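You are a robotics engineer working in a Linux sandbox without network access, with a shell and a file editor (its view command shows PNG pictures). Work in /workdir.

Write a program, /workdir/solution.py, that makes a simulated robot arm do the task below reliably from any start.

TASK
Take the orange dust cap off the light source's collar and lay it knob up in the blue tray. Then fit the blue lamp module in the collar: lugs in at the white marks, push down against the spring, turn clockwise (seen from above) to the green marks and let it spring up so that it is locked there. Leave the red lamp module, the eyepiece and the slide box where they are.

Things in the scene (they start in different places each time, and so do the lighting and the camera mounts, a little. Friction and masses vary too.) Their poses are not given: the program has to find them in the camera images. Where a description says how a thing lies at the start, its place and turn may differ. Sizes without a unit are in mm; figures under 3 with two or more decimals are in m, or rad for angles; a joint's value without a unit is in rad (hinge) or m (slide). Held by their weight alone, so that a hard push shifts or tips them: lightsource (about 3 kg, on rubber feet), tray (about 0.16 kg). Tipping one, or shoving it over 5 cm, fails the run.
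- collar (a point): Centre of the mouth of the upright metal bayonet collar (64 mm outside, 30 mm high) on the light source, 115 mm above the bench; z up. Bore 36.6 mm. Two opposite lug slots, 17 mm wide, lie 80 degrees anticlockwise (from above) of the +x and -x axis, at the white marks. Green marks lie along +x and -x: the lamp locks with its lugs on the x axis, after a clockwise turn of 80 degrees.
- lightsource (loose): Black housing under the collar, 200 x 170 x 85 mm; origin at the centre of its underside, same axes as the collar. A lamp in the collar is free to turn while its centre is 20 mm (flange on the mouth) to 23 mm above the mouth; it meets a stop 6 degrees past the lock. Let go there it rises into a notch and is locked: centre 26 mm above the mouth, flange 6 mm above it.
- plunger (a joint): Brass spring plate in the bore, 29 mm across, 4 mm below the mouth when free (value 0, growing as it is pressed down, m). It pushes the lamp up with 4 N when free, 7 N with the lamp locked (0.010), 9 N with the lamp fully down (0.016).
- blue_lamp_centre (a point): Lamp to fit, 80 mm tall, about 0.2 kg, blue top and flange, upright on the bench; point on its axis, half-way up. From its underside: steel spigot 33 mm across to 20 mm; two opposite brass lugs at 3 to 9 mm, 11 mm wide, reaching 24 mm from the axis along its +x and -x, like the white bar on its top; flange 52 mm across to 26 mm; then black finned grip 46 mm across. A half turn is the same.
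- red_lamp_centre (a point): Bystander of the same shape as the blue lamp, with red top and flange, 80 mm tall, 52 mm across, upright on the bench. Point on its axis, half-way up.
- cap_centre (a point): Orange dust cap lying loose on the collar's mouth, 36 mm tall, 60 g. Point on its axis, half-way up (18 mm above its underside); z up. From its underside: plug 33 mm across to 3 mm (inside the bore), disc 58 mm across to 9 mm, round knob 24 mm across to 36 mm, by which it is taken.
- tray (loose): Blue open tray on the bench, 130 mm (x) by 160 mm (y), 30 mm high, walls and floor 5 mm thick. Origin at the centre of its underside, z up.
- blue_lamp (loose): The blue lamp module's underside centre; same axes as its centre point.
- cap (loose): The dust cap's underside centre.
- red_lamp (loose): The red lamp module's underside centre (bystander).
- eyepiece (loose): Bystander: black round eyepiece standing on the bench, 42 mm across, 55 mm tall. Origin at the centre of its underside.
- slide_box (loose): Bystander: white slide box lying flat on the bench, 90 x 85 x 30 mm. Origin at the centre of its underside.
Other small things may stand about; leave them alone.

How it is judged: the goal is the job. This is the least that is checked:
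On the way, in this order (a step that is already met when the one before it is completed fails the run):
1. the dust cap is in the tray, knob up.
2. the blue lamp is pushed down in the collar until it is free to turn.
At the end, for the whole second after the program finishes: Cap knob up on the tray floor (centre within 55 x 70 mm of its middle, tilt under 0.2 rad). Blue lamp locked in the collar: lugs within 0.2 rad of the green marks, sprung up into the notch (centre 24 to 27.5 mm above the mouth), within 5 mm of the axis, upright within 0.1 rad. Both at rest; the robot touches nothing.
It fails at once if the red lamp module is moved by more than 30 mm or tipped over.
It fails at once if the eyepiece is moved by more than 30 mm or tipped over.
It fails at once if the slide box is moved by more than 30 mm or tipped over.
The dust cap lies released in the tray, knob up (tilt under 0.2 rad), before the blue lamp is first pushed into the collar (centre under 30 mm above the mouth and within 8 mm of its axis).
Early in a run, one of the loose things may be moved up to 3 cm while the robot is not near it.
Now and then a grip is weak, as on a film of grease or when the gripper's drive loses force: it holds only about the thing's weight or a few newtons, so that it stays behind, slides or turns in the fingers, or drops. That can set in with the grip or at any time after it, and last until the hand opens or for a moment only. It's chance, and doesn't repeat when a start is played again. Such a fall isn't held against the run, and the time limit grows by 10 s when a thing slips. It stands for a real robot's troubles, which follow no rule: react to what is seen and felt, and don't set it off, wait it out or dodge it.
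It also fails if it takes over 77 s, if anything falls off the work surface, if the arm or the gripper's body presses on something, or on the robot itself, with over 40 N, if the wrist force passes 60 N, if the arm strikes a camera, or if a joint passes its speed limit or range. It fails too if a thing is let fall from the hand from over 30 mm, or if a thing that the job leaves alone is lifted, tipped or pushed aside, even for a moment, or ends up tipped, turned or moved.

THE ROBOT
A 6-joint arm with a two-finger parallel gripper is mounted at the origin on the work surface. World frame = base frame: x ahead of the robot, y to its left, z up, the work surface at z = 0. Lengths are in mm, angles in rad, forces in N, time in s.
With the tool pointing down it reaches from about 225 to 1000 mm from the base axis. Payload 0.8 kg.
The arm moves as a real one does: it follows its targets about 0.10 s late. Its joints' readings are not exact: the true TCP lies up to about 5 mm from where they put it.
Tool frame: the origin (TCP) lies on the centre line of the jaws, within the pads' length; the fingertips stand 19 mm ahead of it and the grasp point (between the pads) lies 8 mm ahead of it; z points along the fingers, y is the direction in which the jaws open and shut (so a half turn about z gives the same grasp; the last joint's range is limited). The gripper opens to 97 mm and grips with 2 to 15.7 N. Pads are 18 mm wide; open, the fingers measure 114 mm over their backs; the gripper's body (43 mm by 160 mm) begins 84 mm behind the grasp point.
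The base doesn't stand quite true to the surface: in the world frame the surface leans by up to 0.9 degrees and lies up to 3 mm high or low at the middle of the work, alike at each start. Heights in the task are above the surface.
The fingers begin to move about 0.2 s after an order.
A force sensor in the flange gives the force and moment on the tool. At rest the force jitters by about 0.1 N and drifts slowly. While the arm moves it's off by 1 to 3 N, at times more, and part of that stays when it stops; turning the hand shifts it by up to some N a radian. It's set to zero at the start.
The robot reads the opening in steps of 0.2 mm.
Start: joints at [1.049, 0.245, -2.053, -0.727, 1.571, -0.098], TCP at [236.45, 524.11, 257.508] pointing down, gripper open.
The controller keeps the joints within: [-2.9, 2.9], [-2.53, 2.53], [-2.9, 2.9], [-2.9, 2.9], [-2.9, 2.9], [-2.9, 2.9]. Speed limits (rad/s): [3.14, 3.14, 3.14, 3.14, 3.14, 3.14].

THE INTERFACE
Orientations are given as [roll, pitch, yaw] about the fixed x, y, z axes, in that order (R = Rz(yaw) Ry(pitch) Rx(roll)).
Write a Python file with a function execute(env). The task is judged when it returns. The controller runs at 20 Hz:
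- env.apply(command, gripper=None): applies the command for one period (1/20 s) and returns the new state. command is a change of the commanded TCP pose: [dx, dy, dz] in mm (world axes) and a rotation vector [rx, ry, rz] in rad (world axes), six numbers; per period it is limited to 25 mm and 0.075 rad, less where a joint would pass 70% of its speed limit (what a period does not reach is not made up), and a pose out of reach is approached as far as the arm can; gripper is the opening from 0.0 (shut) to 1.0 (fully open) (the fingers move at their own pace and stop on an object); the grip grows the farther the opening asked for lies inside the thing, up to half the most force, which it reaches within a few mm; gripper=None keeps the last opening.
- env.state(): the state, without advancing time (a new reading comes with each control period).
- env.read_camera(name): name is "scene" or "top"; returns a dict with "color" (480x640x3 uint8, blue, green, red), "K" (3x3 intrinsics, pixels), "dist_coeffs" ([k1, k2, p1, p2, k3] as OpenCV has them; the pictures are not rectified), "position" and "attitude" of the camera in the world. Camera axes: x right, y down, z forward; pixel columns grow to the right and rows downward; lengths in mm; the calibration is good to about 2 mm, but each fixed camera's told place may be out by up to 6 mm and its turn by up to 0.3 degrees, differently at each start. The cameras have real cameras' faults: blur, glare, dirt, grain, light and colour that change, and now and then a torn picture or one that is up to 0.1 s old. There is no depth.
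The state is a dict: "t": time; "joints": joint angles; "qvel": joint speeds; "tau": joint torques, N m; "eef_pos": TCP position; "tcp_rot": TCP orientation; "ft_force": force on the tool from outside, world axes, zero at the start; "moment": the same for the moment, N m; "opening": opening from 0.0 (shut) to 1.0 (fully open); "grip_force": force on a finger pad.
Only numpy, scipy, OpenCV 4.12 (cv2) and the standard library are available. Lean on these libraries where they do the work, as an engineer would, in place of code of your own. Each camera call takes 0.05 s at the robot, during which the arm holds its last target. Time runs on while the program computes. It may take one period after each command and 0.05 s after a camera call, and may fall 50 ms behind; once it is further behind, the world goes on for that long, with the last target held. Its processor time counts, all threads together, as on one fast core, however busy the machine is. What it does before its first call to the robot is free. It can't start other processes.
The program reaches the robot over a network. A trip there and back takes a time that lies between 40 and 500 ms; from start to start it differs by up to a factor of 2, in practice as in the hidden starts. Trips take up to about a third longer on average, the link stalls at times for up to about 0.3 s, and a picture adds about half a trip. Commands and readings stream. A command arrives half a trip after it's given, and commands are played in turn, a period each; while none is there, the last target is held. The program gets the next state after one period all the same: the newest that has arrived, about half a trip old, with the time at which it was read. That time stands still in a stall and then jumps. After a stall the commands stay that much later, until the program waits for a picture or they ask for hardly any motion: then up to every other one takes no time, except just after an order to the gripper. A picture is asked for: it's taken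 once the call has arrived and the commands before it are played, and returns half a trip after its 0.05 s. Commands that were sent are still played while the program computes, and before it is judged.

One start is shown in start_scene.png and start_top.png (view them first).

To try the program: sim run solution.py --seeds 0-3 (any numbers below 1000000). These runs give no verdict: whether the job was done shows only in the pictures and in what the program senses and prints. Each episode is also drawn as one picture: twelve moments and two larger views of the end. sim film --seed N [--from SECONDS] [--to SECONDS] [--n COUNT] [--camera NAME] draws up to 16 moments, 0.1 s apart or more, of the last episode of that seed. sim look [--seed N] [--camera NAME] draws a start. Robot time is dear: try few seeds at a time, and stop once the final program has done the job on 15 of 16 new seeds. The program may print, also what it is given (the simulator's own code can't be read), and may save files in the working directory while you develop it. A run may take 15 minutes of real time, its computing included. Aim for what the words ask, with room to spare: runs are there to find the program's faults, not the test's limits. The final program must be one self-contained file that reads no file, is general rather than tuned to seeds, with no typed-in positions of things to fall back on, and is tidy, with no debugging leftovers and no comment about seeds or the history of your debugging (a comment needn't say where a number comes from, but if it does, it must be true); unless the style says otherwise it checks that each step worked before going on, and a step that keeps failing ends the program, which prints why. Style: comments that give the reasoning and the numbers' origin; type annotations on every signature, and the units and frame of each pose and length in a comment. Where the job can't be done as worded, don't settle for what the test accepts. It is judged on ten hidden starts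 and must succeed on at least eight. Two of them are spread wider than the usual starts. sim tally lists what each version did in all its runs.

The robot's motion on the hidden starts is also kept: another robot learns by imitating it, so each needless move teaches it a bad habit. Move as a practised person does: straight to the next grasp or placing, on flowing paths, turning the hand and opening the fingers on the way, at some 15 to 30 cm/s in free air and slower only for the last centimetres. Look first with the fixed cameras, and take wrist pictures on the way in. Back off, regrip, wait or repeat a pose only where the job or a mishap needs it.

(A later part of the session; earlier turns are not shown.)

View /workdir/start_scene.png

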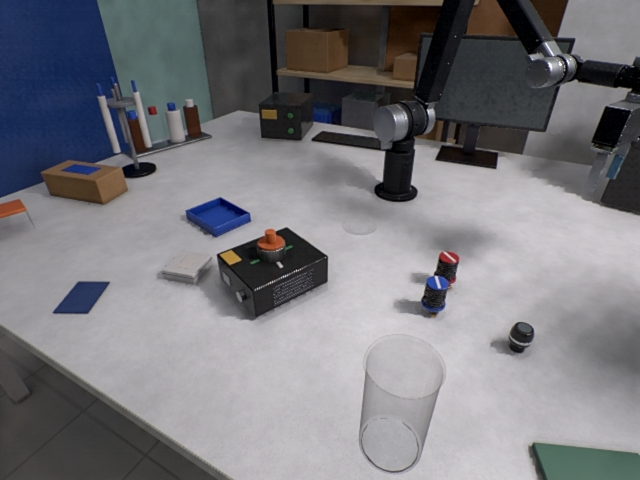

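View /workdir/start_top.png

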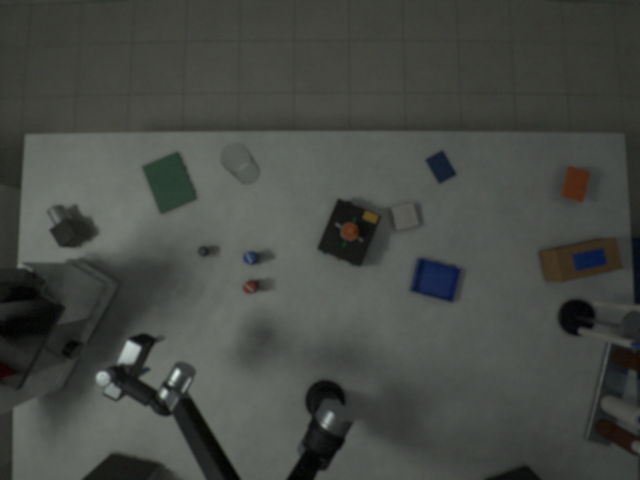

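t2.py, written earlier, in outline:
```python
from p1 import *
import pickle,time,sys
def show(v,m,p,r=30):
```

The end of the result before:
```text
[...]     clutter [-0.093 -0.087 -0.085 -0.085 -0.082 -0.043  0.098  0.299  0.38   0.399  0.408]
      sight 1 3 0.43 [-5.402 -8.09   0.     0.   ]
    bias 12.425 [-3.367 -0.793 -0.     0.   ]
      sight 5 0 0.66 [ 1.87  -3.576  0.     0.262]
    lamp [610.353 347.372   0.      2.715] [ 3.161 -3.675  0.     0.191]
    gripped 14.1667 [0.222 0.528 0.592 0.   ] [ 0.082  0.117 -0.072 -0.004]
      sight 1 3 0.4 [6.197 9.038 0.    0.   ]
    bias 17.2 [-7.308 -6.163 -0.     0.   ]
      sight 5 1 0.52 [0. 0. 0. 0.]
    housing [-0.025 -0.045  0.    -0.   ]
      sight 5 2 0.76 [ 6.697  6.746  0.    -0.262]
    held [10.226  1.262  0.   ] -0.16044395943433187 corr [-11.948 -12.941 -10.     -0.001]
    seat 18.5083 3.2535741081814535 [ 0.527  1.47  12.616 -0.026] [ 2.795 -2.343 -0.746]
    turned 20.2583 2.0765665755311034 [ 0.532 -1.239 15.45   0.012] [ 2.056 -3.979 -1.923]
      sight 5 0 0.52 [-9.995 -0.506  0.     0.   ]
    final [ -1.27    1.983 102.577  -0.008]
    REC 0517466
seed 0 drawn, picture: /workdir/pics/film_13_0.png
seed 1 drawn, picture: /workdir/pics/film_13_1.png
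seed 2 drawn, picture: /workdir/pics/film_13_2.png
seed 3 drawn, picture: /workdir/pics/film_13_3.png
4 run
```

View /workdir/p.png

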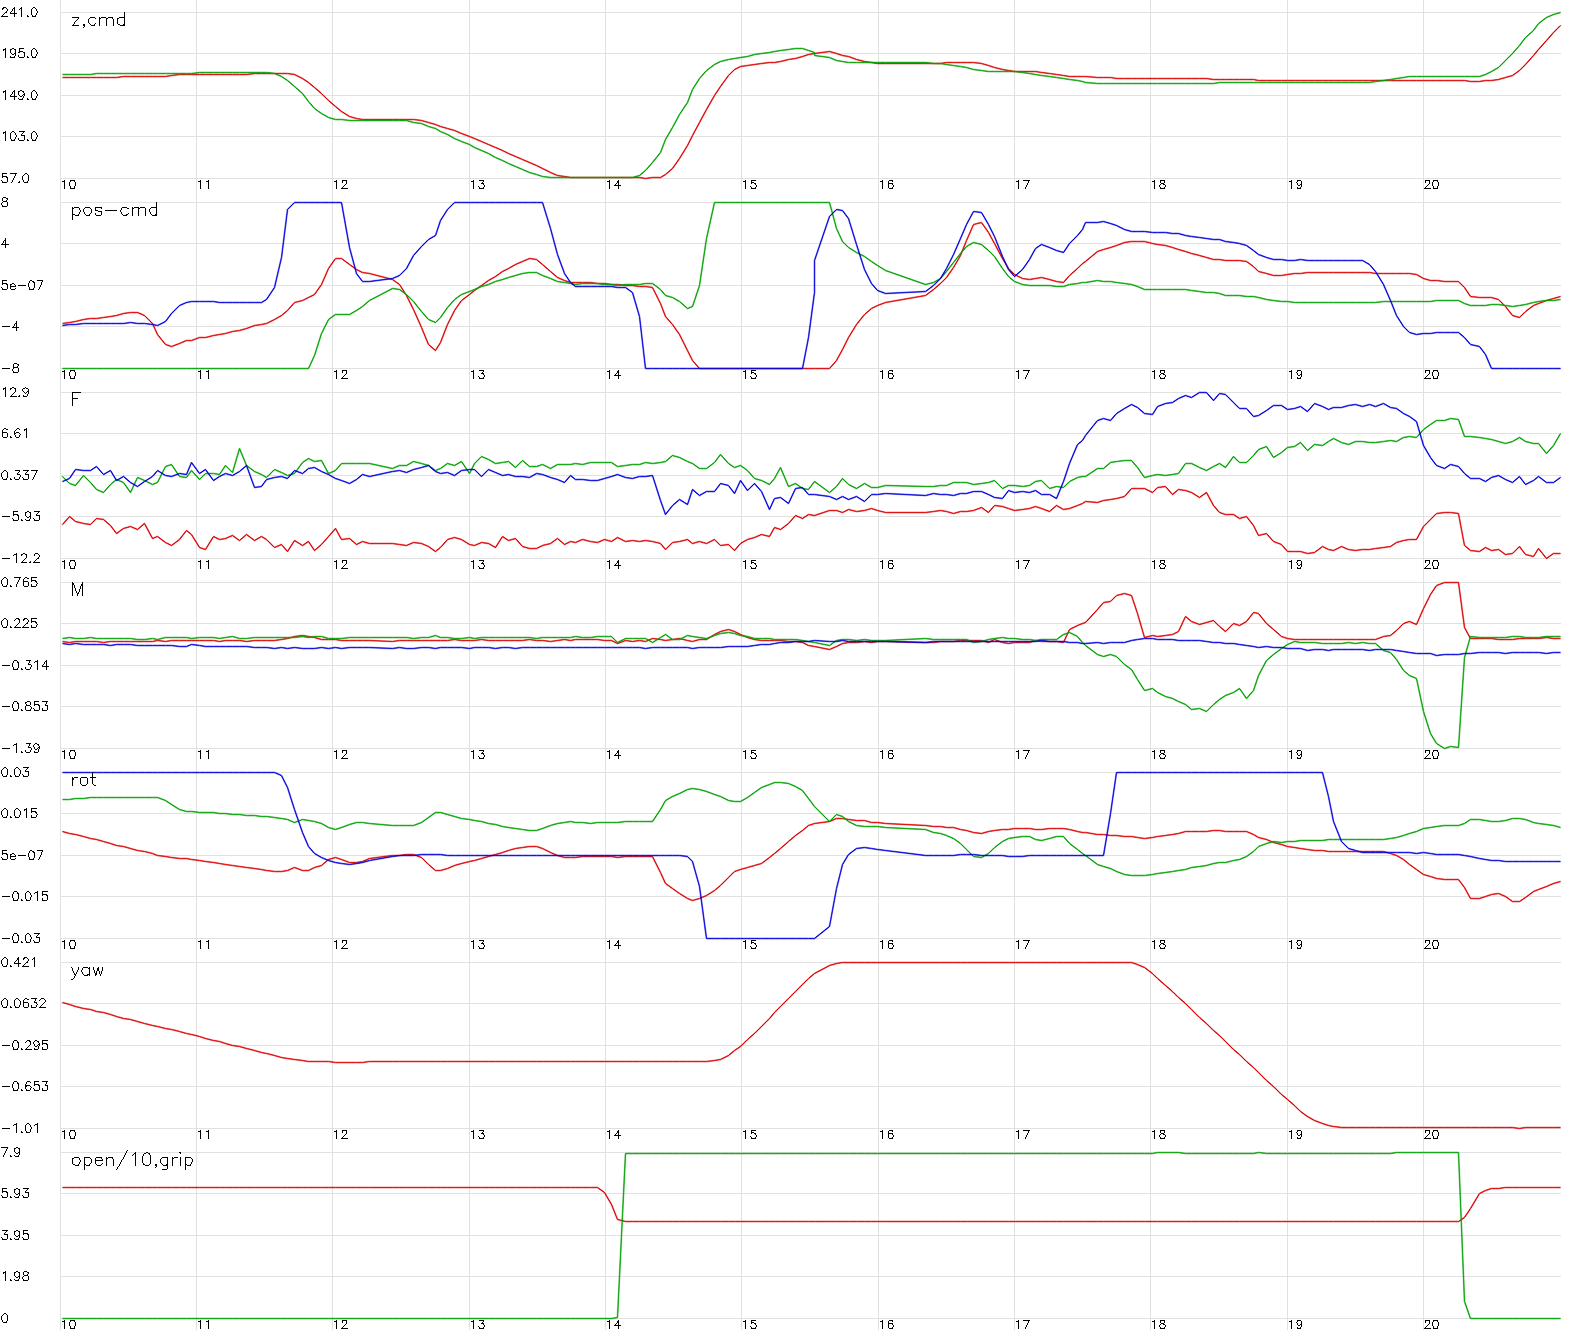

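```bash
cd /workdir; cat > t4.py <<'E'
from t2 import *
for f in sys.argv[1:]:
  d=pickle.load(open(f'data/{f}.pkl','rb'))
  I=[i for i in d['im'] if i[0]=='scene'][1:5]
  for n,c,s,k in I:
    v=View(c,.5);g=np.append((s['eef_pos']-BENCH_ORIGIN)@BENCH_AXES,s['tcp_rot'][2]);o=s['opening']*48.5
    q=v.refine(HAND,v.search(HAND,g,20)[0],False);b=d['log'][k-1][2];print(f,g,g-q,s['t'],b['t'],s['eef_pos']-b['eef_pos'],np.abs(b['qvel']).max())
    show(v,Model(0,0,[BODY]+[box((-9,9),(o,o+8),(-19,70),t) for t in(0,np.pi)]+[box((-1,1),(-1,1),(-80,))]),q,60)
cv2.imwrite('a.png',np.vstack([np.hstack(ims[i:i+4]) for i in range(0,len(ims),4)]))
E
python3 t4.py a_0 a_1 a_2 a_3
```

View /workdir/a.png

```text
a_0 [590.89  -70.619 181.727   0.608] [7.435 2.359 0.    0.   ] 3.4917 3.35 [ 0.843 -0.285  0.678] 0.017337208602472245
a_0 [606.083 227.49  114.363  -0.932] [ 9.462  2.345 -0.     0.   ] 11.775 11.6417 [-0.058  0.722  0.152] 0.021077246187477503
a_0 [594.552 -70.559 179.304   0.75 ] [7.81  2.445 0.    0.   ] 16.05 15.925 [ 0.061 -0.708  0.041] 0.016486587226561746
a_0 [588.52  -73.085 235.46   -0.682] [15.297  8.483 -0.     0.   ] 21.7917 21.6417 [ 1.322 -0.135  4.685] 0.16477957687322975
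a_1 [595.573 161.889 181.67    0.292] [-14.475  -1.971  -0.      0.   ] 2.8667 2.7167 [0.786 0.024 0.519] 0.022125434653509125
a_1 [500.5   329.018 114.319  -0.44 ] [-8.395  1.81  -0.     0.   ] 12.3917 12.2667 [-0.379  0.98   0.164] 0.022787253901700118
a_1 [599.541 160.261 178.528   0.419] [-13.752  -2.111  -0.      0.   ] 16.2083 16.05 [ 0.415 -1.004  0.082] 0.013244380708695835
a_1 [598.886 151.759 236.68   -1.011] [-5.135 -0.195 -0.     0.   ] 21.25 21.1083 [0.142 0.29  3.552] 0.15965842636781938
a_2 [587.912 -41.903 181.906   0.561] [-11.133 -14.811   0.      0.   ] 3.6 3.4583 [ 0.938 -0.25   0.749] 0.016747935348006258
a_2 [624.606 360.939 113.911  -0.651] [-1.146 -2.735  0.     0.   ] 11.9417 11.8083 [-0.047  0.026 -0.032] 0.021782095007128154
a_2 [588.998 -35.724 179.55    0.406] [-10.189 -13.247   0.      0.   ] 16.5 16.3417 [ 0.206 -0.116 -0.179] 0.021925409485110677
a_2 [579.242 -49.896 235.969  -1.023] [8.57  1.191 0.    0.   ] 21.9083 21.7583 [0.982 0.582 4.934] 0.18657551535798567
a_3 [561.993 -80.728 181.933   0.573] [-8.163 -7.995 -0.     0.   ] 3.475 3.3417 [ 1.125 -0.336  0.891] 0.009679296891398017
a_3 [600.002 343.159 113.799   1.63 ] [-3.363 -0.78  -0.     0.   ] 12.425 12.3083 [-0.288  0.261 -0.087] 0.010352051089224275
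a_3 [563.893 -74.844 179.569   0.382] [-7.37 -6.22  0.    0.  ] 17.2 17.075 [ 0.073 -0.098 -0.004] 0.010263035018780264
a_3 [553.794 -89.915 237.336  -1.047] [-0.539 -2.881  0.     0.   ] 21.9333 21.8083 [-0.163  0.033  3.195] 0.17489885336130637
```

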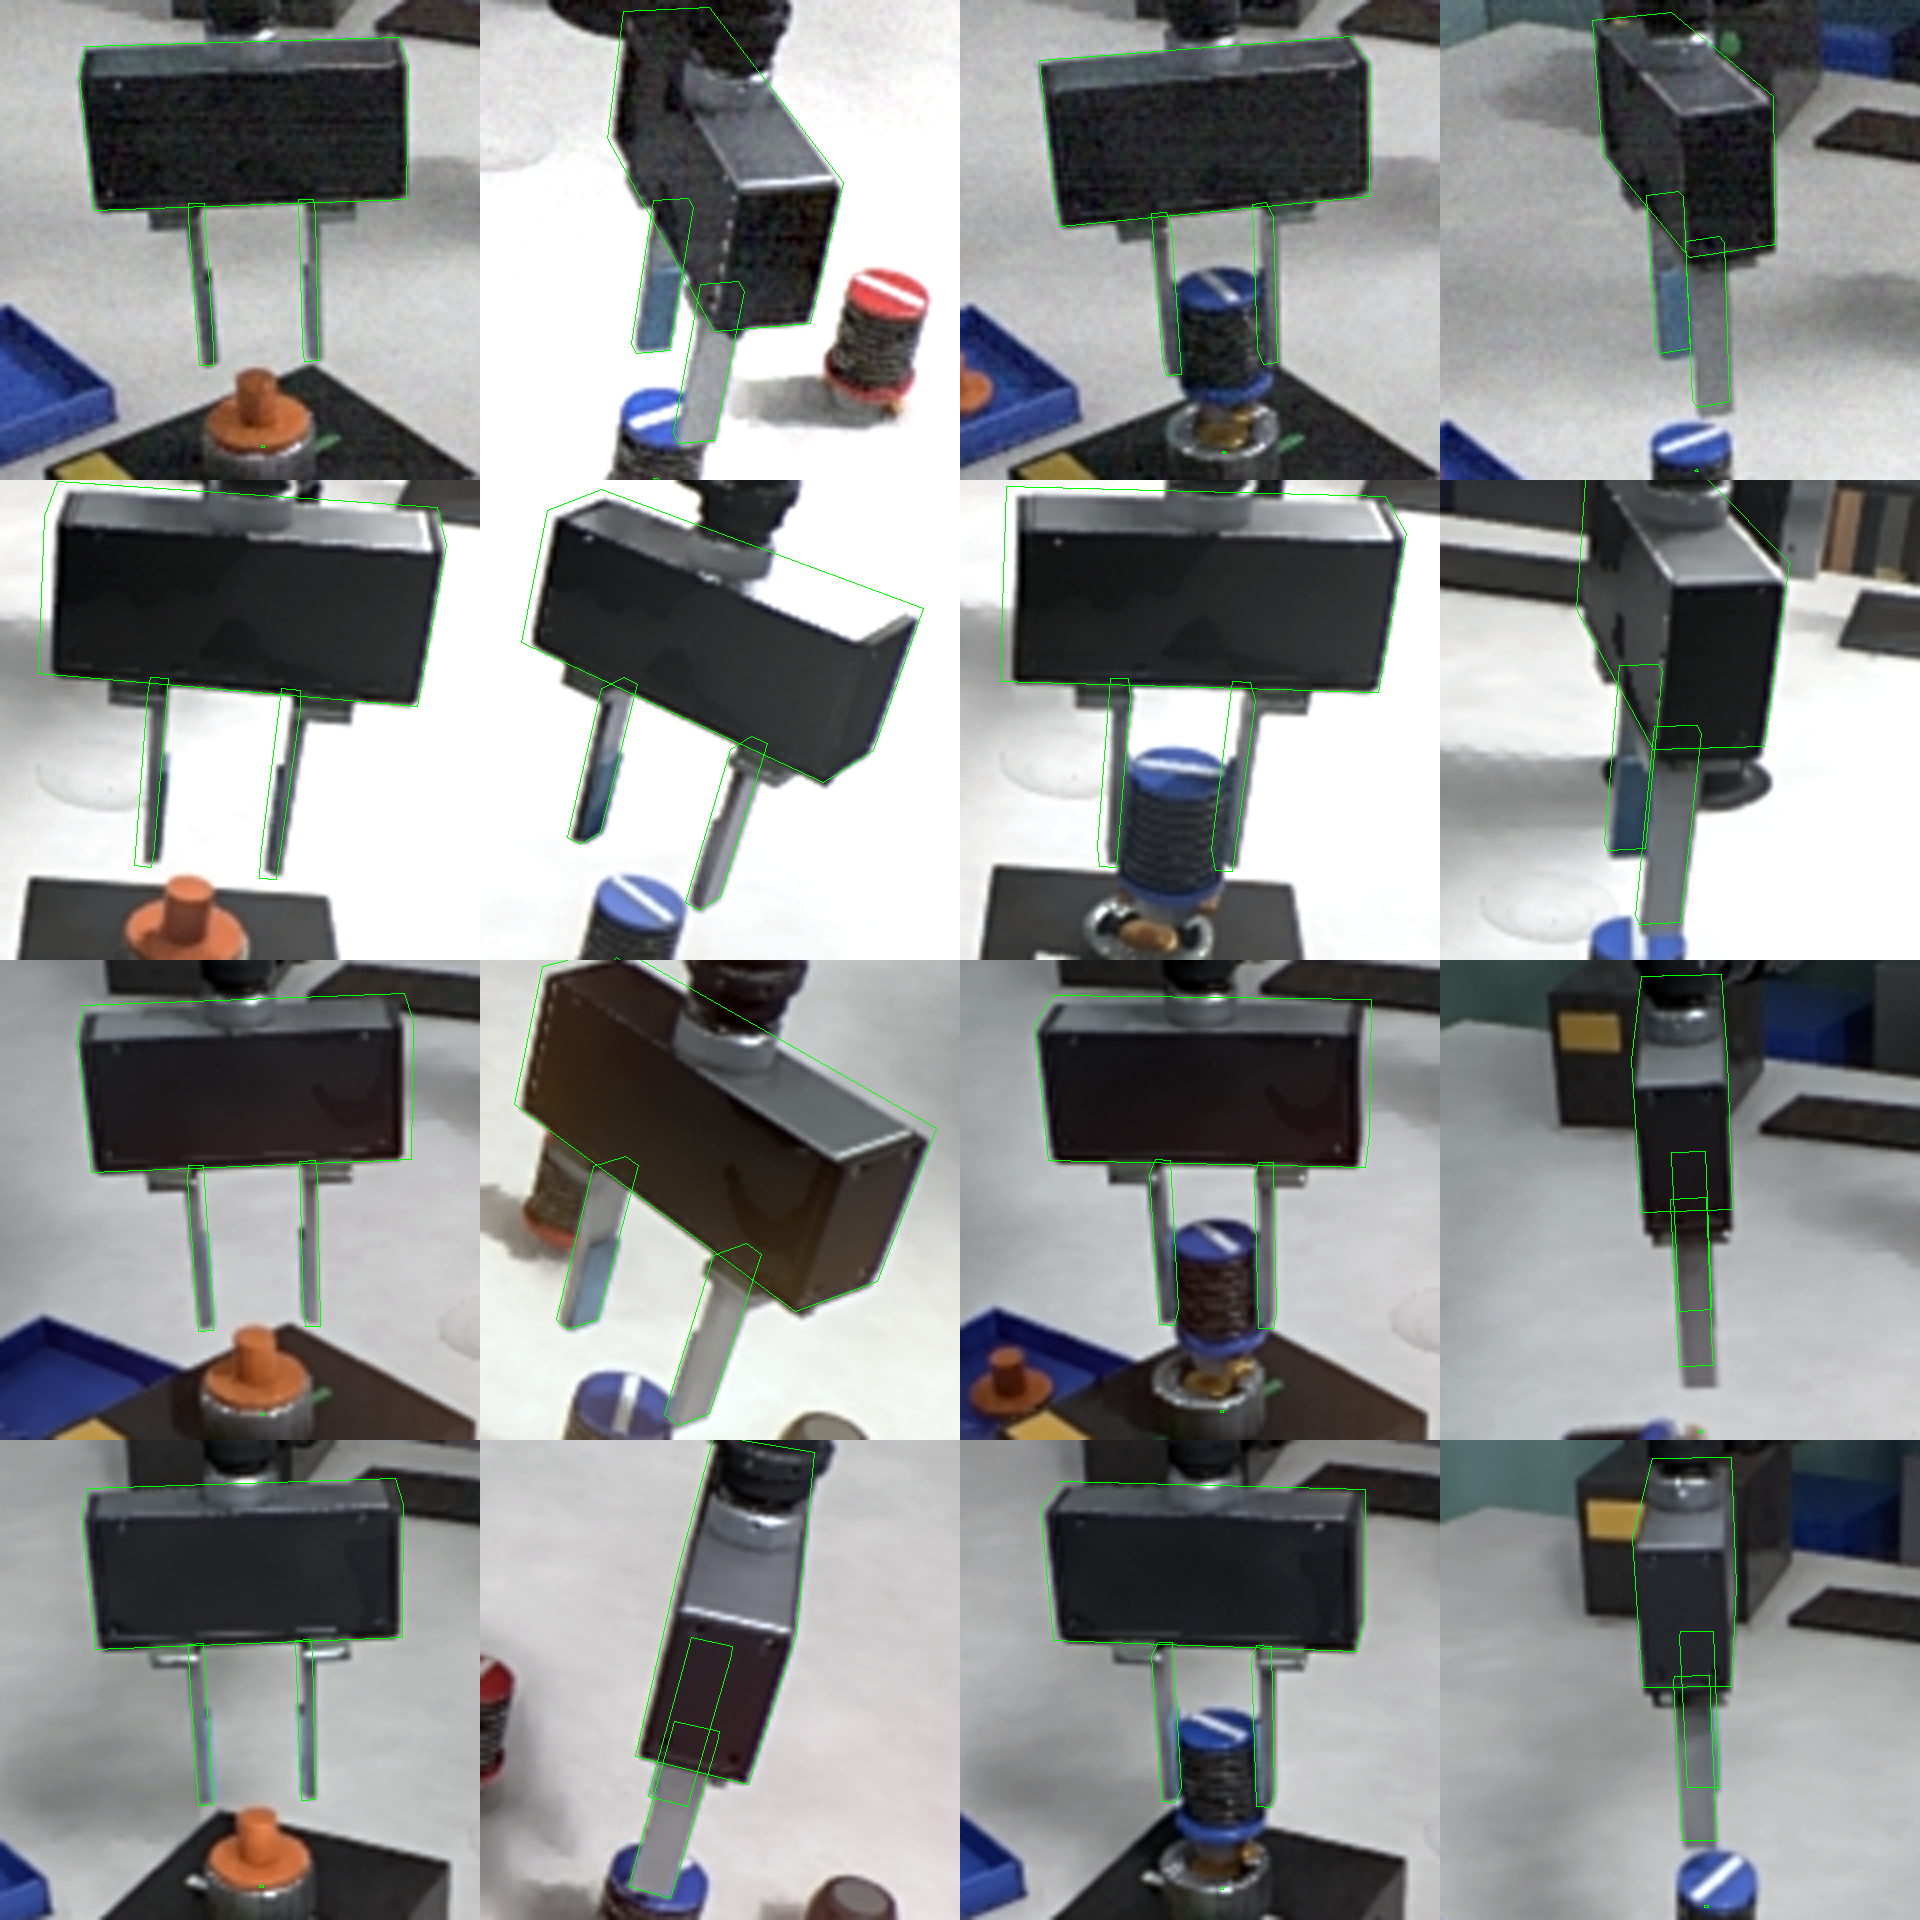

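```bash
cd /workdir; cat > t5.py <<'E'
from t2 import *
from scipy.ndimage import map_coordinates as mc
R=[]
for f in ['a_0','a_1','a_2','a_3']:
  d=pickle.load(open(f'data/{f}.pkl','rb'))
  for n,c,s,k in [i for i in d['im'] if i[0]=='scene'][1:4]:
    v=View(c,.5);g=np.append((s['eef_pos']-BENCH_ORIGIN)@BENCH_AXES,s['tcp_rot'][2]);o=s['opening']*48.5
    B=box((-20,20),(-78,78),(82,148));M=Model(brightness,[(B,-1)],[B],HAND.blinds)
    q=v.refine(M,v.search(M,g,20)[0],False);Y=v.image.mean(2)
    r=q[:3]+[0,0,90]-v.position;r/=np.linalg.norm(r);e=(g-q)[:3];v.position=v.position+e-r*(r@e);u=np.cross(r,[0,0,1]);u/=np.linalg.norm(u);w=np.cross(u,r)
    def pieces(x): return [box((-x[2],x[2]),(-x[3],x[3]),(x[4],x[5]))]+[box((-9,9),(o,o+8),(-19,70),t) for t in(0,np.pi)]
    def dep(piece,p,px):
        o=v.outline(piece,p);n=(np.roll(o,-1,0)-o)[:,::-1]*[-1,1];n/=np.linalg.norm(n,axis=1,keepdims=True)
        return (n@px.T-(n*o).sum(1)[:,None]).min(0)
    x=np.array([0,0,20,78,82,148.]);P=pieces(x)
    px=np.indices((480,640))[::-1].reshape(2,-1).T.astype(float)
    D=np.max([dep(p,g,px) for p in P],0);out=(D<-3).reshape(480,640).astype(np.float32)
    bl=np.max([dep(b,g,px) for b in [box((-18,18),(-65,65),(25,80)),box((-25,25),(-85,85),(140,200))]+([cylinder(26,-60,31)] if o<24 else [])],0)>-1
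    out*=~bl.reshape(480,640);G=(cv2.GaussianBlur(Y*out,(0,0),2.5)/(cv2.GaussianBlur(out,(0,0),2.5)+1e-9)).ravel()
    m=(abs(D)<3)&~bl;px,G,y=px[m],G[m],Y.ravel()[m]
    def res(x):
        p=g+np.append(u*x[0]+w*x[1],0);A=np.array([ndtr(dep(k,p,px)/.6) for k in pieces(x)]).T;b=y-(1-A.sum(1))*G
        return np.append(b-A@np.linalg.lstsq(A,b)[0],[(x[2]-20)*.01,x[5]-148])
    x=least_squares(res,x,loss='soft_l1',f_scale=.1).x;print(f,round(g[3]-v.bearing(g),2),'shift lat,vert',round(e@u-x[0],1),round(e@w-x[1],1),x)
E
OMP_NUM_THREADS=1 python3 t5.py
```

```text
a_0 0.0 shift lat,vert -2.8 -3.8 [  0.915   2.309  -0.     81.182  71.279 148.   ]
a_0 -1.15 shift lat,vert -0.6 -6.4 [ -0.628   2.332  19.324  79.979  81.814 148.   ]
a_0 0.14 shift lat,vert -3.6 -1.3 [  1.492  -0.294  11.129  79.911  79.357 148.   ]
a_1 0.01 shift lat,vert -0.8 4.8 [  0.902   1.916  -0.     81.574  69.583 148.   ]
a_1 -0.45 shift lat,vert 0.4 4.0 [ -0.158   1.065  19.539  79.088  81.254 148.   ]
a_1 0.14 shift lat,vert -1.4 4.1 [  1.071   2.41   16.045  79.512  77.023 148.   ]
a_2 0.0 shift lat,vert -5.1 6.7 [  0.266   0.756  17.029  79.161  79.605 148.   ]
a_2 -0.65 shift lat,vert -3.6 1.4 [ -0.102   0.952  19.835  78.976  81.476 148.   ]
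a_2 -0.15 shift lat,vert -5.2 6.2 [  0.815   0.718  26.857  77.488  83.541 148.   ]
a_3 0.0 shift lat,vert -2.3 4.0 [  0.189   1.247  19.058  79.229  80.266 148.   ]
a_3 1.62 shift lat,vert -0.8 4.0 [ -0.61   -0.559  20.138  88.076  90.694 148.   ]
a_3 -0.19 shift lat,vert -1.9 4.2 [  0.232   0.52   21.642  78.547  81.858 148.   ]
```

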